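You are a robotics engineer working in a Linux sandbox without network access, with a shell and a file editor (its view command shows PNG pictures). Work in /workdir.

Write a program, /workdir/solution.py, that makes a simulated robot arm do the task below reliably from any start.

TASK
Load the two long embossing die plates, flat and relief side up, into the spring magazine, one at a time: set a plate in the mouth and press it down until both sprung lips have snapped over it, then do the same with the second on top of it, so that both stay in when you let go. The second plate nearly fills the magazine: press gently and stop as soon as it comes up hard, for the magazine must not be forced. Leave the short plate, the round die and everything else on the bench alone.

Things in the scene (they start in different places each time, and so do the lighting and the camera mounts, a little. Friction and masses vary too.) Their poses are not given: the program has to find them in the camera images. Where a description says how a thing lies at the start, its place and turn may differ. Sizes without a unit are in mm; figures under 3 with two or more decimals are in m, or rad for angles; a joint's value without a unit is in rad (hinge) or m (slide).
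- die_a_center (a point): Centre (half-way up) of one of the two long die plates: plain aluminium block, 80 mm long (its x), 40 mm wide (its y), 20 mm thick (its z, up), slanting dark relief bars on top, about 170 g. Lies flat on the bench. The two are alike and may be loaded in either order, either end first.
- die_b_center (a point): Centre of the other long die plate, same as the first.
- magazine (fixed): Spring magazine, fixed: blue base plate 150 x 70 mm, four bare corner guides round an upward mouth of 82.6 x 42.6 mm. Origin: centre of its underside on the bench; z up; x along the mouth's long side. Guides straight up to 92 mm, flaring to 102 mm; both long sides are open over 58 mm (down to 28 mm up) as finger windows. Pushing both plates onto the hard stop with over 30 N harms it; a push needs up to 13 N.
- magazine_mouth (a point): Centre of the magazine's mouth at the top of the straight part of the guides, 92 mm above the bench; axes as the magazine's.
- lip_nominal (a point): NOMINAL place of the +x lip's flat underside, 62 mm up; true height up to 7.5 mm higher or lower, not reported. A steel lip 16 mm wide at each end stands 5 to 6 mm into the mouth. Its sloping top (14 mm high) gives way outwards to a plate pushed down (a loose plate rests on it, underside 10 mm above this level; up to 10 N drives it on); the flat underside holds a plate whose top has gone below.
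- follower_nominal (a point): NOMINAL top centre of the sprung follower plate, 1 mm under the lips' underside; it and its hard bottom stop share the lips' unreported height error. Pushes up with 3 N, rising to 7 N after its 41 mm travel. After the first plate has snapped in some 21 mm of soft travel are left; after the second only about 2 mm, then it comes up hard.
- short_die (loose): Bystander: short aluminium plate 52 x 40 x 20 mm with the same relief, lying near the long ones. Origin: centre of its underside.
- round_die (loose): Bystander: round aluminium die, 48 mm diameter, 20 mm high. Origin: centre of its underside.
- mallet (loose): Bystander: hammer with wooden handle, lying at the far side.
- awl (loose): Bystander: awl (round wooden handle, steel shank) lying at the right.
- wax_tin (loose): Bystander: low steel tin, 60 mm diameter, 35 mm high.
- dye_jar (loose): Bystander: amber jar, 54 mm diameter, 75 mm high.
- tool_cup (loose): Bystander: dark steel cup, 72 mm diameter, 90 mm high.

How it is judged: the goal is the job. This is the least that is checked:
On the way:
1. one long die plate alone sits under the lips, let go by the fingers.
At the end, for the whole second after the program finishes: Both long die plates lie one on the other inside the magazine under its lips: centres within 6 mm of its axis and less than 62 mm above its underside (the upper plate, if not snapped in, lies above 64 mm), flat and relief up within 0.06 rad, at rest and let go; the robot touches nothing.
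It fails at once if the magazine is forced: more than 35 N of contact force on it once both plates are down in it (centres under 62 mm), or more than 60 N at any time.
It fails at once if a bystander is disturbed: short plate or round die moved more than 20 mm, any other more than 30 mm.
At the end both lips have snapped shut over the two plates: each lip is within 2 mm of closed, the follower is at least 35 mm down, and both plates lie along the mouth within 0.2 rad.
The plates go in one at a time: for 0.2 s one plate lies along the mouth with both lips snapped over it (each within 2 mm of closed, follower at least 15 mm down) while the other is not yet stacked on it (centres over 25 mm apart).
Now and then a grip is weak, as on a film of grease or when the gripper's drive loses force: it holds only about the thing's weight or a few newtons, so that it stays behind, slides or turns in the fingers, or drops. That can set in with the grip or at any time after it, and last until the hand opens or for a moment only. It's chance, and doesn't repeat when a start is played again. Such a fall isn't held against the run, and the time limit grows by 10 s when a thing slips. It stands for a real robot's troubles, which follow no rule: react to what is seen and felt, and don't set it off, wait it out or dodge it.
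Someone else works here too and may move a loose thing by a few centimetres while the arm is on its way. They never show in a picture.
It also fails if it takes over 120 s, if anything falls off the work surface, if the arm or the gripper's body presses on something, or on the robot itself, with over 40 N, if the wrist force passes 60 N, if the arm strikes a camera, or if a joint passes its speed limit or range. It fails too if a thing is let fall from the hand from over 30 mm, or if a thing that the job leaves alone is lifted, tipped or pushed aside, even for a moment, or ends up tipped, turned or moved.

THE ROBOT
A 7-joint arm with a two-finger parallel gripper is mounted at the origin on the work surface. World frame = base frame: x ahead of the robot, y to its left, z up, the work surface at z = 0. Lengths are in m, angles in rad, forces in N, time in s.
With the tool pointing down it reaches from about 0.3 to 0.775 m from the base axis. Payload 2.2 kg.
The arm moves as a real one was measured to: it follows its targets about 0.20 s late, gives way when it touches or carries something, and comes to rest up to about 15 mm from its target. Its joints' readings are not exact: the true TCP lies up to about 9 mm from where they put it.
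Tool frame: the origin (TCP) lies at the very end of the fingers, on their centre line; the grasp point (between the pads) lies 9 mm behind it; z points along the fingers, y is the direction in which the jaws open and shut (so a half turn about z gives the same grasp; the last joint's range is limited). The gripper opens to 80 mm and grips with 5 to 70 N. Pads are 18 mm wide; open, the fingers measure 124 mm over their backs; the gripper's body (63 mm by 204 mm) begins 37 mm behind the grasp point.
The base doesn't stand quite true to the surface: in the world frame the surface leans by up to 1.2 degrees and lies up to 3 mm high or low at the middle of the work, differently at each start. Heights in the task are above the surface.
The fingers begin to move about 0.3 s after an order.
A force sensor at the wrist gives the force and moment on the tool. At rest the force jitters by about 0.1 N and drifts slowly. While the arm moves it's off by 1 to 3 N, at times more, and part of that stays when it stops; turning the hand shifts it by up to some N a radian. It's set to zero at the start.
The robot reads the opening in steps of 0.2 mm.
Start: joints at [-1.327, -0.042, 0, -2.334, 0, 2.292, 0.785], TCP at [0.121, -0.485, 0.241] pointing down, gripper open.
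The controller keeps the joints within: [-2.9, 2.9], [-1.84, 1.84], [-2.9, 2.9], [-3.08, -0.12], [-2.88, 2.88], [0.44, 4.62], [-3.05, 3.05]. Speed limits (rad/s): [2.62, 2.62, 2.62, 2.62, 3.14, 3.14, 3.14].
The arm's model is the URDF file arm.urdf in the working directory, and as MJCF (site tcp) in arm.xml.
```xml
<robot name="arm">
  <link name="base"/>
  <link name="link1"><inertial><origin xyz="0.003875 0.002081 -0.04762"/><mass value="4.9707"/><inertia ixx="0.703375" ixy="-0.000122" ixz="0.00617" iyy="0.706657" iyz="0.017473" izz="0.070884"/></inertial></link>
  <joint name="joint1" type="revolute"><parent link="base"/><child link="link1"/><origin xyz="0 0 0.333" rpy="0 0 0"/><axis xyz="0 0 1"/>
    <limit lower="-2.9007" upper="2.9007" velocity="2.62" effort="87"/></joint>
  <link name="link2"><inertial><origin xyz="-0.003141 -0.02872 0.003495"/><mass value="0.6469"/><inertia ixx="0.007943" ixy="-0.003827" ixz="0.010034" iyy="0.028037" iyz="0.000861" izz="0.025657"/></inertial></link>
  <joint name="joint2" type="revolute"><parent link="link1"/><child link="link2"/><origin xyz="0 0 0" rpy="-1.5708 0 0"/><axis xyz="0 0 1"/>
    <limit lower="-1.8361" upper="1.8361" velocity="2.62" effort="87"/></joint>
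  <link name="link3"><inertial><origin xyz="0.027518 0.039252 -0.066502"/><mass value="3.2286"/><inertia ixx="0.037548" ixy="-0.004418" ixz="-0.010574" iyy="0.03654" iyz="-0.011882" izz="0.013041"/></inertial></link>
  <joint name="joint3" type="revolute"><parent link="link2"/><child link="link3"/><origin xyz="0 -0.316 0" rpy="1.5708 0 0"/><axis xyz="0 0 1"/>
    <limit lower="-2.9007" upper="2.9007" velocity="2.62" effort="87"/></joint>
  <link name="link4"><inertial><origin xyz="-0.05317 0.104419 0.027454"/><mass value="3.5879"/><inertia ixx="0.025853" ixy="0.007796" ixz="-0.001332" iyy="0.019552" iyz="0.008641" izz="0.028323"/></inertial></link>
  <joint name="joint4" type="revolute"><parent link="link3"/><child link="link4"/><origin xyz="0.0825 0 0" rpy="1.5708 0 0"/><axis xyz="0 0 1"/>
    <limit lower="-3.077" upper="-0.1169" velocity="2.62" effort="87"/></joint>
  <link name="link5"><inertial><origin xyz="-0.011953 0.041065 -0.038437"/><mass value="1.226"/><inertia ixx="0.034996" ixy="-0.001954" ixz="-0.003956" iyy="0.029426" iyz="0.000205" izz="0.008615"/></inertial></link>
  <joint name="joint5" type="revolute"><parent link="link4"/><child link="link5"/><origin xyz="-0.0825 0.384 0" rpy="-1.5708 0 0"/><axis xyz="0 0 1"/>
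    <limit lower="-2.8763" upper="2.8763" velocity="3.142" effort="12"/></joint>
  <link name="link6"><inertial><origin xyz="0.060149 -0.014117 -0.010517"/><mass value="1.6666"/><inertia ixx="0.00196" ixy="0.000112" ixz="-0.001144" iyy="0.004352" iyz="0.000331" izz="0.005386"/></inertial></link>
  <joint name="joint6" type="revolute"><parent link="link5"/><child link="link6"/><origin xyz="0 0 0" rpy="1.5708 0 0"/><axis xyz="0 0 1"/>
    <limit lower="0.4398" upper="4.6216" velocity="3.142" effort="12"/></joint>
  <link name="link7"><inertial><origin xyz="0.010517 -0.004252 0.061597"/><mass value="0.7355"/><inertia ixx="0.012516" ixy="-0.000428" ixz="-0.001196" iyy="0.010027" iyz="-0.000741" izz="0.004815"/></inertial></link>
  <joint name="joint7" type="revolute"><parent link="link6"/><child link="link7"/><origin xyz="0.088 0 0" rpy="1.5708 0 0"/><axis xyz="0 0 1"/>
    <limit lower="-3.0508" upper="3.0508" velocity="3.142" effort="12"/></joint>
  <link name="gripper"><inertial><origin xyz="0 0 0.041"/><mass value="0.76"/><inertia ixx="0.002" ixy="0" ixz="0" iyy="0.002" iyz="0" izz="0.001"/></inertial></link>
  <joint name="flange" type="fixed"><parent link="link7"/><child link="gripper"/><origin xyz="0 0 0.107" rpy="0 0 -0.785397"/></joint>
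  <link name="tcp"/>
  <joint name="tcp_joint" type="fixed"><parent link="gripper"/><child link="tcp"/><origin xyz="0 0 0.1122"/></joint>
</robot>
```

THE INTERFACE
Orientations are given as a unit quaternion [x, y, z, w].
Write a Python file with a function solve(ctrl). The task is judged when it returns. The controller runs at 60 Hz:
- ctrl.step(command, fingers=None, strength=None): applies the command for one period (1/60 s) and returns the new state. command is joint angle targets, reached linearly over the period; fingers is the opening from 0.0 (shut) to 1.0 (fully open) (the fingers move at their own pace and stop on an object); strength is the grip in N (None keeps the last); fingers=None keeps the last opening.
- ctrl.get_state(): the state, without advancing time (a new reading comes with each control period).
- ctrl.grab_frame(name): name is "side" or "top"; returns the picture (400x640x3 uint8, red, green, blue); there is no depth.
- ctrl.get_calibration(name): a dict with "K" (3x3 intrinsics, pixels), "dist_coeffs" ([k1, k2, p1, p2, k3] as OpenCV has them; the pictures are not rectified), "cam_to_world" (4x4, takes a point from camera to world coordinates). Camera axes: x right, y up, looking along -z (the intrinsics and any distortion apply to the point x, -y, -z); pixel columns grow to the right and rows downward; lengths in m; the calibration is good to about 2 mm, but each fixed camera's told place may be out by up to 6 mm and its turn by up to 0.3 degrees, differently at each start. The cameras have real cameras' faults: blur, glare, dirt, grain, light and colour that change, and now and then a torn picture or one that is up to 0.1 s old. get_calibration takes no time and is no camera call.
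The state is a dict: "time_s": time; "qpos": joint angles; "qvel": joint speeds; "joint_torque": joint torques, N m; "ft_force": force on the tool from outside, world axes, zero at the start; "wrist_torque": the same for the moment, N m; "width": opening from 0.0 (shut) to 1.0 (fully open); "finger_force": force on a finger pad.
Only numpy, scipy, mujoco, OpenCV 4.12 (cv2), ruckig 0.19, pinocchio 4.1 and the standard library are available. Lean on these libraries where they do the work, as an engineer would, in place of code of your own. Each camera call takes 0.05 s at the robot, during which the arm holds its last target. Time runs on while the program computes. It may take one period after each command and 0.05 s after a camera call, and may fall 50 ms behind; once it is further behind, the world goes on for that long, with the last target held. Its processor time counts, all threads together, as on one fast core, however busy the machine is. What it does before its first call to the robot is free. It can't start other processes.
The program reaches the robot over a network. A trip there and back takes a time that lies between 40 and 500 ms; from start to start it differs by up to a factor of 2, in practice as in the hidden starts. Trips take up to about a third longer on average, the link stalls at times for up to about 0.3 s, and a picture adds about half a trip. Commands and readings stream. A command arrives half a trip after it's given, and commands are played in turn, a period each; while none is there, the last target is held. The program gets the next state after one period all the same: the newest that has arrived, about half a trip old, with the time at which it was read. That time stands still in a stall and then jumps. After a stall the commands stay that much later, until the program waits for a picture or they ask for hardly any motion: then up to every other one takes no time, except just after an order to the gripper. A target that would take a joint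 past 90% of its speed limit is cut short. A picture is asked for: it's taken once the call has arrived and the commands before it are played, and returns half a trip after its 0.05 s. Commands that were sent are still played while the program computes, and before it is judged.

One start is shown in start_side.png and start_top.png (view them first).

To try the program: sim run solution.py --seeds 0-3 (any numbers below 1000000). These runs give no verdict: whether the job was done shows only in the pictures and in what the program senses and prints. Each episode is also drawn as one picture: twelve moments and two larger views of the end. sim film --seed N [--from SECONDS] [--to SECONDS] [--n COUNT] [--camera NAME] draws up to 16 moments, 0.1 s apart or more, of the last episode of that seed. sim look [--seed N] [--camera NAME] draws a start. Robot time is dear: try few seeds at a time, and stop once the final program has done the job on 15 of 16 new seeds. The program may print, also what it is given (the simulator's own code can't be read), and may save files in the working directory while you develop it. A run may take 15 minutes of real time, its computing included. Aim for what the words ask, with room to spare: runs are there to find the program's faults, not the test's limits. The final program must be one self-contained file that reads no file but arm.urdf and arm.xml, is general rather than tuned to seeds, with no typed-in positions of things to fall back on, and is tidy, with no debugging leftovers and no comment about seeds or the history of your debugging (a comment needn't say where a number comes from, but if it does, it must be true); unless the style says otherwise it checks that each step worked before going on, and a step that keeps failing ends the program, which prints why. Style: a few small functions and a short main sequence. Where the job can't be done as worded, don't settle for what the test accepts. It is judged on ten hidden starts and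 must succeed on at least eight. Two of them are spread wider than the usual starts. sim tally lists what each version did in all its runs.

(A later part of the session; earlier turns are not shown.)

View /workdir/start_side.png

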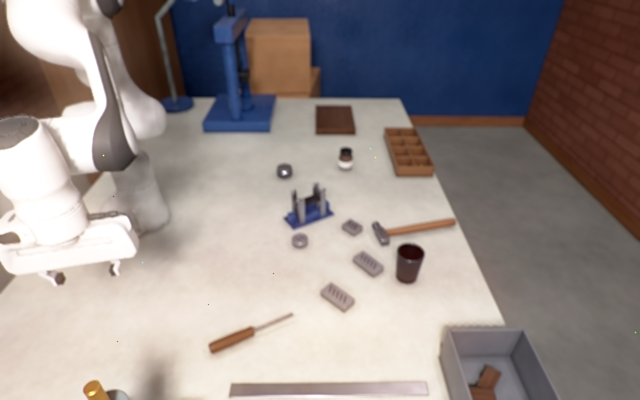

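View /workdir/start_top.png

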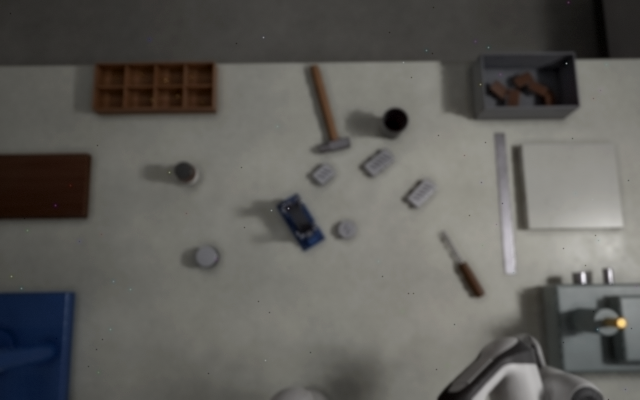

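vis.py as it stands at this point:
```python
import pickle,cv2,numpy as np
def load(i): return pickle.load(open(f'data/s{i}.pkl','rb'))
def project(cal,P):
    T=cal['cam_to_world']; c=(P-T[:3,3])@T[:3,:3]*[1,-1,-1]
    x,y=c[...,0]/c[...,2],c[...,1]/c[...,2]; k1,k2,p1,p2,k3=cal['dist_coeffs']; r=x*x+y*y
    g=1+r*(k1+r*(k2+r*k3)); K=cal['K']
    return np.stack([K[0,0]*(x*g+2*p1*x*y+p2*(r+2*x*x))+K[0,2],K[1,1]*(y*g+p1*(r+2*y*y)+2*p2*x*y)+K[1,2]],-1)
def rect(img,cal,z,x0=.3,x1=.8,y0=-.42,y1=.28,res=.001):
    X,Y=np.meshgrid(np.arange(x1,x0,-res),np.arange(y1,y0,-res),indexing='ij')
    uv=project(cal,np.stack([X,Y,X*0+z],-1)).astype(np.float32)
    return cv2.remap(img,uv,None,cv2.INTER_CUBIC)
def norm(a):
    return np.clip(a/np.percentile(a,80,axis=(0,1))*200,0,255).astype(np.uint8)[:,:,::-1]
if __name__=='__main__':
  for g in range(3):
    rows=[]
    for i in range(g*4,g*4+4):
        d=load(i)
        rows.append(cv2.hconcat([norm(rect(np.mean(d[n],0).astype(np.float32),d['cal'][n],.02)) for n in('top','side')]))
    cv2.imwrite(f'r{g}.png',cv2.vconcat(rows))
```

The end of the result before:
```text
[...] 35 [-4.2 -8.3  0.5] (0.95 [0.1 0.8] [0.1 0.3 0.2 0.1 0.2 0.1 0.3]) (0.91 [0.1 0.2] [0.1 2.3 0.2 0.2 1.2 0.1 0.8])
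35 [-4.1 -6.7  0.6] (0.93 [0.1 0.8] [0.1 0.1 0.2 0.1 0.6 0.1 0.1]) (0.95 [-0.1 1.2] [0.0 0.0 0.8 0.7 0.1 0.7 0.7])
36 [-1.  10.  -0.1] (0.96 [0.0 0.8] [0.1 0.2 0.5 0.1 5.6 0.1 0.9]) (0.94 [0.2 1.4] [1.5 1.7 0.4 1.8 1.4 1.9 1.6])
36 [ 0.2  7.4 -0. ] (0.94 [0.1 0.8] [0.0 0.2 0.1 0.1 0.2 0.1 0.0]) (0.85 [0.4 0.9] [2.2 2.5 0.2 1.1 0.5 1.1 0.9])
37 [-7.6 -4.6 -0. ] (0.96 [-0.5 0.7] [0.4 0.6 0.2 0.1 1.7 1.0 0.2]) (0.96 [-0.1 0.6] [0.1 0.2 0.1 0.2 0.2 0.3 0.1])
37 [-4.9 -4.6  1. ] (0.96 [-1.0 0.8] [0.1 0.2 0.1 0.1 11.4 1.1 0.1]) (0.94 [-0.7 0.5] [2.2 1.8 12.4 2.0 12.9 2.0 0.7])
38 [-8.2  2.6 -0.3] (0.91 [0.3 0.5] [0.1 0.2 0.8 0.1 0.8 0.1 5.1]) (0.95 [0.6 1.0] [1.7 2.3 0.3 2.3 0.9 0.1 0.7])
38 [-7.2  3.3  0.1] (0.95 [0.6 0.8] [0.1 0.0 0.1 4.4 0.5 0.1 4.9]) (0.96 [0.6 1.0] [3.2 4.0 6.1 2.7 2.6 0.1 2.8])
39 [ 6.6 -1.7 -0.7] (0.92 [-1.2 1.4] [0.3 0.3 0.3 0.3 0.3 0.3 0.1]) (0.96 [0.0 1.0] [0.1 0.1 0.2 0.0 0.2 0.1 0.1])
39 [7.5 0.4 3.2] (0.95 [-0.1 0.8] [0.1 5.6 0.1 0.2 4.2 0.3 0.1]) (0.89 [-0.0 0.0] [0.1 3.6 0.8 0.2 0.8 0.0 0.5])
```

```bash
cd /workdir; cat > vision.py <<'E'
import cv2
import numpy as np
from scipy.optimize import least_squares

# ---------------------------------------------------------------- shapes


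def place(pose, points):
    """Points given in the frame at pose (x, y, yaw), in bench coordinates."""
    c, s = np.cos(pose[2]), np.sin(pose[2])
    return np.asarray(points, float) @ [[c, s, 0], [-s, c, 0], [0, 0, 1]] + [pose[0], pose[1], 0]


def box(length, width, z0, z1, at=(0, 0, 0)):
    return place(at, [(x * length / 2, y * width / 2, z) for z in (z0, z1) for x in (1, -1) for y in (1, -1)])


def cylinder(diameter, z0, z1):
    turn = np.arange(12) * np.pi / 6
    return np.array([(diameter / 2 * np.cos(a), diameter / 2 * np.sin(a), z) for z in (z0, z1) for a in turn])


def plate_shape(length, bars):
    sides = [(-0.3, [box(length, 0.04, z, 0.02)]) for z in (0, 0.007, 0.014)]
    relief = [box(0.022, 0.003, 0.0205, 0.0205, ((i - (bars - 1) / 2) * 0.012, 0, 2.17)) for i in range(bars)]
    return sides + [(-0.15, [box(length, 0.04, 0.02, 0.02)]), (-0.5, relief)]


# A shape is a list of layers, painted in turn: (usual shade against the bench, convex parts).
PLATE, SHORT_PLATE = plate_shape(0.08, 5), plate_shape(0.052, 3)
CORNERS = [(x * 0.037, y * 0.018, 0) for x in (1, -1) for y in (1, -1)]
MAGAZINE = [(-0.7, [box(0.15, 0.07, 0, 0.006)]),
            (-0.6, [box(0.135, 0.03, 0, 0.02), box(0.06, 0.048, 0, 0.028)]),
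            (-0.75, [box(0.08, 0.038, 0.056, 0.061)]),
            (-0.4, [box(0.016, 0.014, 0.006, 0.1, c) for c in CORNERS if c[1] > 0]),
            (-0.4, [box(0.016, 0.014, 0.006, 0.1, c) for c in CORNERS if c[1] < 0])]
CUP = [(-0.7, [cylinder(0.072, 0, 0.09)]), (-0.9, [cylinder(0.066, 0.09, 0.09)])]

CELL = 0.003
GRID = np.dstack(np.meshgrid(np.arange(0.27, 0.87, CELL), np.arange(-0.51, 0.45, CELL), 0.02))[..., :3]
BLUR = {"top": 1.6, "side": 1.3}
PRI=dict(ridge=.03,off=.05,sh=.05,hp=2.5,pad=2.5)

class View:
    """One camera's picture, with the means to draw shapes as that camera sees them."""

    def __init__(self, name, frames, calibration, world_to_bench):
        image = np.mean(frames, axis=0, dtype=np.float32)
        median = cv2.medianBlur(image, 3)
        speck = np.abs(image - median)
        self.image = np.where(speck > 12 + 3 * cv2.medianBlur(speck, 3), median, image)
        self.pose = world_to_bench @ calibration["cam_to_world"]
        self.K, self.lens, self.blur = calibration["K"], calibration["dist_coeffs"], BLUR[name]

    def project(self, points):
        c = (points - self.pose[:3, 3]) @ self.pose[:3, :3] * [1, -1, -1]
        x, y = c[..., 0] / c[..., 2], c[..., 1] / c[..., 2]
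        k1, k2, p1, p2, k3 = self.lens
        r = x * x + y * y
        g = 1 + r * (k1 + r * (k2 + r * k3))
        uv = np.stack([x * g + 2 * p1 * x * y + p2 * (r + 2 * x * x), y * g + p1 * (r + 2 * y * y) + 2 * p2 * x * y], -1)
        return (uv * self.K.diagonal()[:2] + self.K[:2, 2]).astype(np.float32)

    def sample(self, uv):
        """Brightness at the pixels uv."""
        return cv2.remap(self.image, uv, None, cv2.INTER_LINEAR, borderMode=cv2.BORDER_REPLICATE).mean(2)

    def cover(self, points, uv, soft):
        """How much of each pixel uv the convex hull of the points covers."""
        hull = cv2.convexHull(self.project(points))[:, 0]
        edge = np.roll(hull, -1, 0) - hull
        normal = edge[:, ::-1] * np.float32([-0.85, 0.85]) / (soft * np.hypot(*edge.T)[:, None])
        depth = normal @ uv.reshape(-1, 2).T - (normal * hull).sum(1)[:, None]
        return (0.5 + 0.5 * np.tanh(depth)).prod(0).reshape(uv.shape[:2])

    def layers(self, shape, pose, shadow, uv, soft):
        """One mask per shade: the dark halo, the cast shadow, then the shape's own layers."""
        body = place(pose, shape[0][1][0])
        foot = body * [1, 1, 0]
        masks = [self.cover(foot, uv, 3), self.cover(foot + body[:, 2:] * [*shadow, 0], uv, soft + 0.3)]
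        for _, parts in shape:
            mask = np.minimum(sum(self.cover(place(pose, part), uv, soft) for part in parts), 1)
            masks = [m * (1 - mask) for m in masks] + [mask]
        return np.dstack(masks)


def shades(shape):
    return np.float32([-0.15, -0.3] + [shade for shade, _ in shape])


def detail(image, size):
    return image - cv2.GaussianBlur(image, (0, 0), size)


def match(view, shape, yaws, size, looks=(0,)):
    """Correlation of the picture with the shape, for every yaw and every place on GRID."""
    uv = view.project(GRID)
    plan = view.sample(uv)
    plan = detail(plan / cv2.GaussianBlur(plan + 3, (0, 0), 20), size)
    row, col = np.array(plan.shape) // 2
    n = int((np.abs(shape[0][1][0]).max() * 1.6 + 0.005) / CELL)
    window = uv[row - n:row + n + 1, col - n:col + n + 1]
    scores = []
    for yaw in yaws:
        pose = (*GRID[row, col, :2], yaw)
        inside = np.float32(view.cover(place(pose, shape[0][1][0]), window, 2) > 0.1)
        layers = view.layers(shape, pose, (0, 0.5), window, view.blur)
        energy = np.sqrt(cv2.filter2D(plan ** 2, -1, inside) + inside.sum() * 0.005 ** 2)
        best = []
        for lighter in looks:
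            template = detail(layers @ shades(shape) + lighter * layers[..., -2:].sum(2), size) * inside
            best.append(cv2.filter2D(plan, -1, template / np.linalg.norm(template)) / energy)
        scores.append(np.max(best, axis=0))
    return np.array(scores)


def candidates(views, shape, count, size, looks=(0,), yaws=np.radians(np.arange(-90, 90, 10))):
    """The likeliest rough poses of the shape, each with the side camera's offset from the top one."""
    top, side = (match(view, shape, yaws, size, looks) for view in views)
    score = top + np.array([cv2.dilate(s, np.ones((17, 13))) for s in side])
    found = []
    for _ in range(count):
        k, row, col = np.unravel_index(score.argmax(), score.shape)
        found.append(np.r_[GRID[row, col, :2], yaws[k],score.max()])
        score[:, np.linalg.norm(GRID - GRID[row, col], axis=2) < 0.05] = -1
    return found


def refine(views, shape, pose, offset, slack,show=None):
    """Fit the shape to both pictures. Returns pose, side-camera offset and the share of detail explained."""
    start = np.r_[pose[:3], 0, 0.6, offset]
    unit = np.array([0.002, 0.002, 0.04, 0.2, 0.2, 0.002, 0.002])
    pull = np.r_[0, 0, 0, PRI['sh'], PRI['sh'], PRI['off'] / np.asarray(slack)]
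    patches = []
    for k, view in enumerate(views):
        body = place(start[:3] + k * np.r_[offset, 0], shape[0][1][0])
        outline = view.project(body)
        (u0, v0), (u1, v1) = outline.min(0).astype(int) - 9, outline.max(0).astype(int) + 10
        uv = np.float32(np.dstack(np.meshgrid(np.arange(u0, u1), np.arange(v0, v1))))
        picture = view.sample(uv)
        bench = np.percentile(picture, 70)
        weight = np.minimum(6 * view.cover(body, uv, PRI['pad']), 1)
        seen = (detail(cv2.GaussianBlur(picture / bench, (0, 0), 0.6), PRI['hp']) * weight).ravel()
        patches.append((k, view, uv, weight, seen))

    def misfit(p, k, view, uv, weight, seen):
        layers = view.layers(shape, p[:3] + k * np.r_[p[5:], 0], p[3:5], uv, 0.45)
        A = (detail(cv2.GaussianBlur(layers, (0, 0), np.hypot(view.blur,.6)), PRI['hp']) * weight[..., None]).reshape(len(seen), -1)
        usual = A @ shades(shape)
        gain = np.linalg.norm(seen) / np.linalg.norm(usual)
        rest = seen / gain - usual
        change = np.linalg.solve(A.T @ A + PRI['ridge'] * np.eye(A.shape[1]), A.T @ rest)
        if show is not None: show[k]=np.hstack([(x/abs(seen).max()*127+128).reshape(weight.shape) for x in(seen,gain*(usual+A@change))])
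        return np.r_[rest - A @ change, np.sqrt(PRI['ridge']) * change] / np.linalg.norm(usual)

    def residual(x):
        p = start + (x - 1) * unit
        return np.concatenate([misfit(p, *patch) for patch in patches] + [pull * (p - start)])

    fit = least_squares(residual, np.ones(7), diff_step=0.03, ftol=2e-3, max_nfev=15)
    p = start + (fit.x - 1) * unit
    return p[:3], p[5:], 1 - fit.cost
E
cat > t1.py <<'E'
from vision import *;from vis import load,norm;import pickle,time,sys
cv2.setNumThreads(1)
LAB=pickle.load(open('lab.pkl','rb'))
def views(i):
    D=load(i);return [View(n,D[n][:3],D['cal'][n],np.eye(4)) for n in('top','side')]
def one(i):
    V=views(i);t=time.process_time();sh={}
    m=candidates(V,MAGAZINE,2,6);mp,off,mq=refine(V,MAGAZINE,m[0],(0,0),(.01,.012));mp2,off2,mq2=refine(V,MAGAZINE,mp,off,(.01,.012),sh)
    cup=candidates(V,CUP,2,8,yaws=[0])
    t1=time.process_time()-t
    C=candidates(V,PLATE,6,2.5,(-.05,.25));t2=time.process_time()-t
    rank=[int(np.argmin([np.hypot(*(c[:2]-a[:2])) for c in C])) if min(np.hypot(*(c[:2]-a[:2])) for c in C)<.02 else -1 for a,b in LAB[i]]
    s='%d t%.1f %.1f mag %s q %.2f %.2f d %s off %s lab %s cup %s rank %s %s'%(i,t1,t2,np.round([c[3] for c in m],2),mq,mq2,((mp2-mp)*[1e3,1e3,57]).round(1),(off2*1e3).round(1),(np.mean([b[:2]-a[:2] for a,b in LAB[i]],0)*1e3).round(1),np.round([c[3] for c in cup],2),rank,np.round([c[3] for c in C[:4]],2))
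    v=norm(cv2.remap(V[0].image,V[0].project(GRID),None,1)).copy()
    for p,b,col in[(mp2,box(.15,.07,0,0),(0,255,255)),(cup[0],box(.07,.07,0,0),(255,0,255))]+[(c,box(.08,.04,0,0),(0,200,0) if k<2 else (0,0,255)) for k,c in enumerate(C[:3])]:
        cv2.polylines(v,[cv2.convexHull(((place(p,b)[:,:2]-GRID[0,0,:2])/CELL).astype(np.int32))],1,col)
    cv2.putText(v,str(i),(2,14),0,.5,(255,0,0))
    w=np.full((130,200),128.);y=0
    for k in(0,1):a=sh[k][:130-y,:200];w[y:y+a.shape[0],:a.shape[1]]=a;y+=a.shape[0]
    return s,np.vstack([v,np.dstack([w.clip(0,255).astype(np.uint8)]*3)])
if __name__=='__main__':
    from multiprocessing import Pool
    r=Pool(4).map(one,range(40))
    for s,_ in r:print(s)
    T=[x[1] for x in r];cv2.imwrite('z.png',cv2.vconcat([cv2.hconcat(T[r*10:r*10+10]) for r in range(4)]))
E
OMP_NUM_THREADS=1 python3 t1.py
```

View /workdir/z.png

```text
0 t0.7 1.1 mag [1.31 1.27] q 0.68 0.66 d [ 0.  -0.2  0.2] off [-7.6  7.1] lab [-5.1 -0.1] cup [1.43 1.28] rank [0, 1] [1.48 1.38 1.13 1.03]
1 t0.6 0.9 mag [1.39 1.21] q 0.59 0.60 d [-0.5 -0.1 -0.1] off [ 4.3 -5.3] lab [  4.2 -12.5] cup [1.55 1.42] rank [0, 4] [1.19 1.13 1.09 1.09]
2 t0.7 1.1 mag [1.46 1.44] q 0.70 0.69 d [-0.2  0.2  0.1] off [1. 9.] lab [1.5 0.8] cup [1.66 1.59] rank [0, 2] [1.23 1.17 1.15 1.03]
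3 t0.6 1.0 mag [1.43 1.24] q 0.61 0.61 d [ 0.  -0.1  0. ] off [3.3 2.9] lab [ 4.6 -1. ] cup [1.6  1.58] rank [1, 2] [1.2  1.16 1.14 1.08]
4 t0.6 1.0 mag [1.41 1.28] q 0.65 0.66 d [ 1.5 -0.5  0. ] off [-2.4  3. ] lab [ 3.2 -2.2] cup [1.51 1.49] rank [0, 1] [1.32 1.14 1.14 1.1 ]
5 t0.7 1.1 mag [1.48 1.25] q 0.77 0.75 d [ 0.  -0.1 -0.1] off [-3.  19.2] lab [ 0.9 -1.6] cup [1.54 1.45] rank [3, 4] [1.19 1.12 1.04 1.02]
6 t0.6 1.0 mag [1.51 1.16] q 0.73 0.67 d [-0.9  0.2  0.1] off [-0.1 17.5] lab [-0.9  9.8] cup [1.48 1.34] rank [0, 1] [1.33 1.31 1.19 1.06]
7 t0.7 1.1 mag [1.49 1.37] q 0.67 0.65 d [ 0.3 -0.2  0. ] off [-6.8 12.4] lab [-3.9  3.2] cup [1.6  1.52] rank [0, 3] [1.27 1.19 1.18 1.17]
8 t0.5 0.8 mag [1.46 1.28] q 0.70 0.70 d [-0.1 -0.1  0. ] off [ 0.8 -2.4] lab [-0.3 -3.1] cup [1.48 1.47] rank [1, 0] [1.38 1.36 1.2  1.14]
9 t0.6 1.0 mag [1.41 1.26] q 0.37 0.50 d [-0.3 -0.1  0.7] off [7.2 7.1] lab [-9.8 -2.2] cup [1.51 1.45] rank [5, 0] [1.18 1.12 1.09 1.07]
10 t0.5 0.9 mag [1.36 1.26] q 0.64 0.63 d [-0.6  0.3  0. ] off [ 1.6 14.7] lab [4.1 4.7] cup [1.51 1.48] rank [0, 3] [1.27 1.22 1.18 1.17]
11 t0.6 0.9 mag [1.32 1.11] q 0.66 0.66 d [ 0.5  0.6 -0. ] off [5.4 1. ] lab [ 8. -1.] cup [1.54 1.43] rank [-1, 3] [1.21 1.2  1.15 1.14]
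12 t0.5 0.9 mag [1.29 1.22] q 0.70 0.70 d [-0.  -0.1 -0. ] off [-8.4  0.5] lab [-3.4 -0.4] cup [1.56 1.4 ] rank [1, 0] [1.47 1.38 1.2  1.16]
13 t0.6 1.0 mag [1.51 1.4 ] q 0.72 0.71 d [-0. -0.  0.] off [-11.6   4.7] lab [-9.3 -2.1] cup [1.57 1.55] rank [0, 1] [1.31 1.24 1.18 1.16]
14 t0.5 1.0 mag [1.34 1.27] q 0.64 0.66 d [0.5 0.3 0.1] off [-2.5 -9.7] lab [ -1.8 -10.1] cup [1.51 1.47] rank [0, 3] [1.18 1.14 1.14 1.13]
15 t0.5 0.9 mag [1.48 1.36] q 0.68 0.68 d [ 0.  -0.1  0. ] off [-1.7  4.9] lab [ 0.6 -7.8] cup [1.55 1.49] rank [0, 1] [1.48 1.47 1.23 1.1 ]
16 t0.6 1.0 mag [1.5  1.22] q 0.67 0.66 d [ 0.1 -0.   0. ] off [4.7 8. ] lab [5.6 3.2] cup [1.54 1.39] rank [0, 1] [1.46 1.34 1.17 1.04]
17 t0.6 1.0 mag [1.53 1.26] q 0.67 0.65 d [-0.1 -0.1  0.2] off [ 5.4 10.4] lab [ 6.4 -2.7] cup [1.44 1.42] rank [1, 0] [1.4  1.27 1.25 1.13]
18 t0.5 0.9 mag [1.37 1.16] q 0.62 0.60 d [-0.1 -0.3  0.1] off [-5.1 13.4] lab [-1.7  5.7] cup [1.48 1.37] rank [0, 5] [1.15 1.13 1.1  1.1 ]
19 t0.6 1.0 mag [1.5  1.26] q 0.68 0.67 d [-0. -0. -0.] off [-5.8 -0.2] lab [-2.5 -5.8] cup [1.51 1.49] rank [0, 1] [1.42 1.27 1.12 1.1 ]
20 t0.6 1.0 mag [1.54 1.18] q 0.68 0.67 d [-0.1 -0.  -0.2] off [-1.3  4.3] lab [-1.4  4.5] cup [1.55 1.44] rank [0, 1] [1.29 1.19 1.15 1.13]
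21 t0.6 1.0 mag [1.49 1.31] q 0.47 0.43 d [ 0.1 -0.2  0.1] off [6.1 7.2] lab [-11.5  -4.7] cup [1.53 1.51] rank [0, -1] [1.18 1.07 1.03 1.03]
22 t0.6 1.1 mag [1.46 1.05] q 0.60 0.60 d [ 0.2  0.  -0.3] off [ 0.6 10.8] lab [1.7 3.1] cup [1.45 1.33] rank [0, 1] [1.4  1.34 1.1  1.08]
23 t0.5 0.9 mag [1.31 1.22] q 0.67 0.67 d [-0.1  0.1  0. ] off [-11.3   2.5] lab [-7.3  5.6] cup [1.47 1.46] rank [1, 0] [1.39 1.3  1.11 1.06]
24 t0.5 0.9 mag [1.41 1.28] q 0.56 0.56 d [-0.  0. -0.] off [ 1.8 -0.3] lab [  4.2 -17.6] cup [1.39 1.23] rank [0, 1] [1.35 1.31 1.21 1.13]
25 t0.7 1.1 mag [1.53 1.21] q 0.67 0.66 d [-0.1 -0.1  0.1] off [10.2 16.3] lab [7.8 9.6] cup [1.53 1.49] rank [1, 0] [1.49 1.49 1.13 1.03]
26 t0.6 1.0 mag [1.38 1.12] q 0.71 0.70 d [0.5 0.1 0. ] off [ 5.5 -3.9] lab [ 3.5 -7.9] cup [1.51 1.45] rank [0, 5] [1.39 1.14 1.14 1.11]
27 t0.6 1.0 mag [1.5  1.17] q 0.66 0.61 d [-0.  -0.2 -0. ] off [-8.5 16.7] lab [-9.1  1. ] cup [1.48 1.44] rank [0, 1] [1.24 1.2  1.11 1.06]
28 t0.5 0.9 mag [1.47 1.03] q 0.71 0.71 d [-0.1 -0.1  0. ] off [-3.2  1.5] lab [0.4 1.2] cup [1.51 1.35] rank [0, 1] [1.46 1.41 1.2  1.11]
29 t0.6 1.0 mag [1.38 1.21] q 0.72 0.70 d [-0.1  0.   0.1] off [-0.8  8.3] lab [-0.5  4.9] cup [1.51 1.5 ] rank [0, 1] [1.49 1.31 1.26 1.16]
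30 t0.6 1.0 mag [1.45 1.21] q 0.70 0.69 d [ 0.2  0.2 -0.1] off [5.5 3.9] lab [7.5 4.6] cup [1.56 1.43] rank [0, 1] [1.43 1.2  1.19 1.08]
31 t0.6 1.0 mag [1.48 1.37] q 0.39 0.48 d [ 0.2 -0.  -1. ] off [ 5.4 14.9] lab [-13.2  -6.2] cup [1.48 1.45] rank [5, 0] [1.28 1.19 1.15 1.11]
32 t0.5 0.9 mag [1.47 1.29] q 0.72 0.70 d [0. 0. 0.] off [-2.8  7.8] lab [-0.5  0.5] cup [1.6 1.6] rank [0, 1] [1.42 1.3  1.15 1.15]
33 t0.5 0.9 mag [1.49 1.37] q 0.67 0.67 d [ 0.  0. -0.] off [-1.9  0.5] lab [-0.7 -1.6] cup [1.48 1.24] rank [0, 1] [1.41 1.27 1.13 1.08]
34 t0.5 0.9 mag [1.45 1.23] q 0.66 0.64 d [ 0.1 -0.1  0. ] off [ 2.8 12.6] lab [3.6 1.1] cup [1.5  1.26] rank [0, 1] [1.48 1.43 1.16 1.15]
35 t0.5 0.9 mag [1.45 1.15] q 0.64 0.64 d [0.2 0.3 0. ] off [-3.9 -7.9] lab [-4.2 -7.5] cup [1.54 1.5 ] rank [0, 5] [1.3  1.16 1.13 1.1 ]
36 t0.7 1.1 mag [1.49 1.18] q 0.67 0.65 d [0.1 0.1 0.4] off [-2.  21.2] lab [-0.4  8.7] cup [1.5  1.41] rank [0, 5] [1.29 1.25 1.23 1.17]
37 t0.6 1.0 mag [1.44 1.23] q 0.65 0.65 d [ 0.  -0.   0.1] off [-5.2 -0.3] lab [-6.2 -4.6] cup [1.51 1.44] rank [0, 1] [1.52 1.47 1.11 1.05]
38 t0.6 1.0 mag [1.45 1.25] q 0.65 0.64 d [-0.9 -0.4 -0.1] off [-7.6  8. ] lab [-7.7  3. ] cup [1.54 1.49] rank [1, 0] [1.24 1.23 1.1  1.07]
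39 t0.7 1.1 mag [1.47 1.4 ] q 0.57 0.57 d [-0.   0.4  0.4] off [ 1.1 -7.6] lab [ 7.  -0.7] cup [1.64 1.59] rank [2, 0] [1.23 1.15 1.15 1.07]
```

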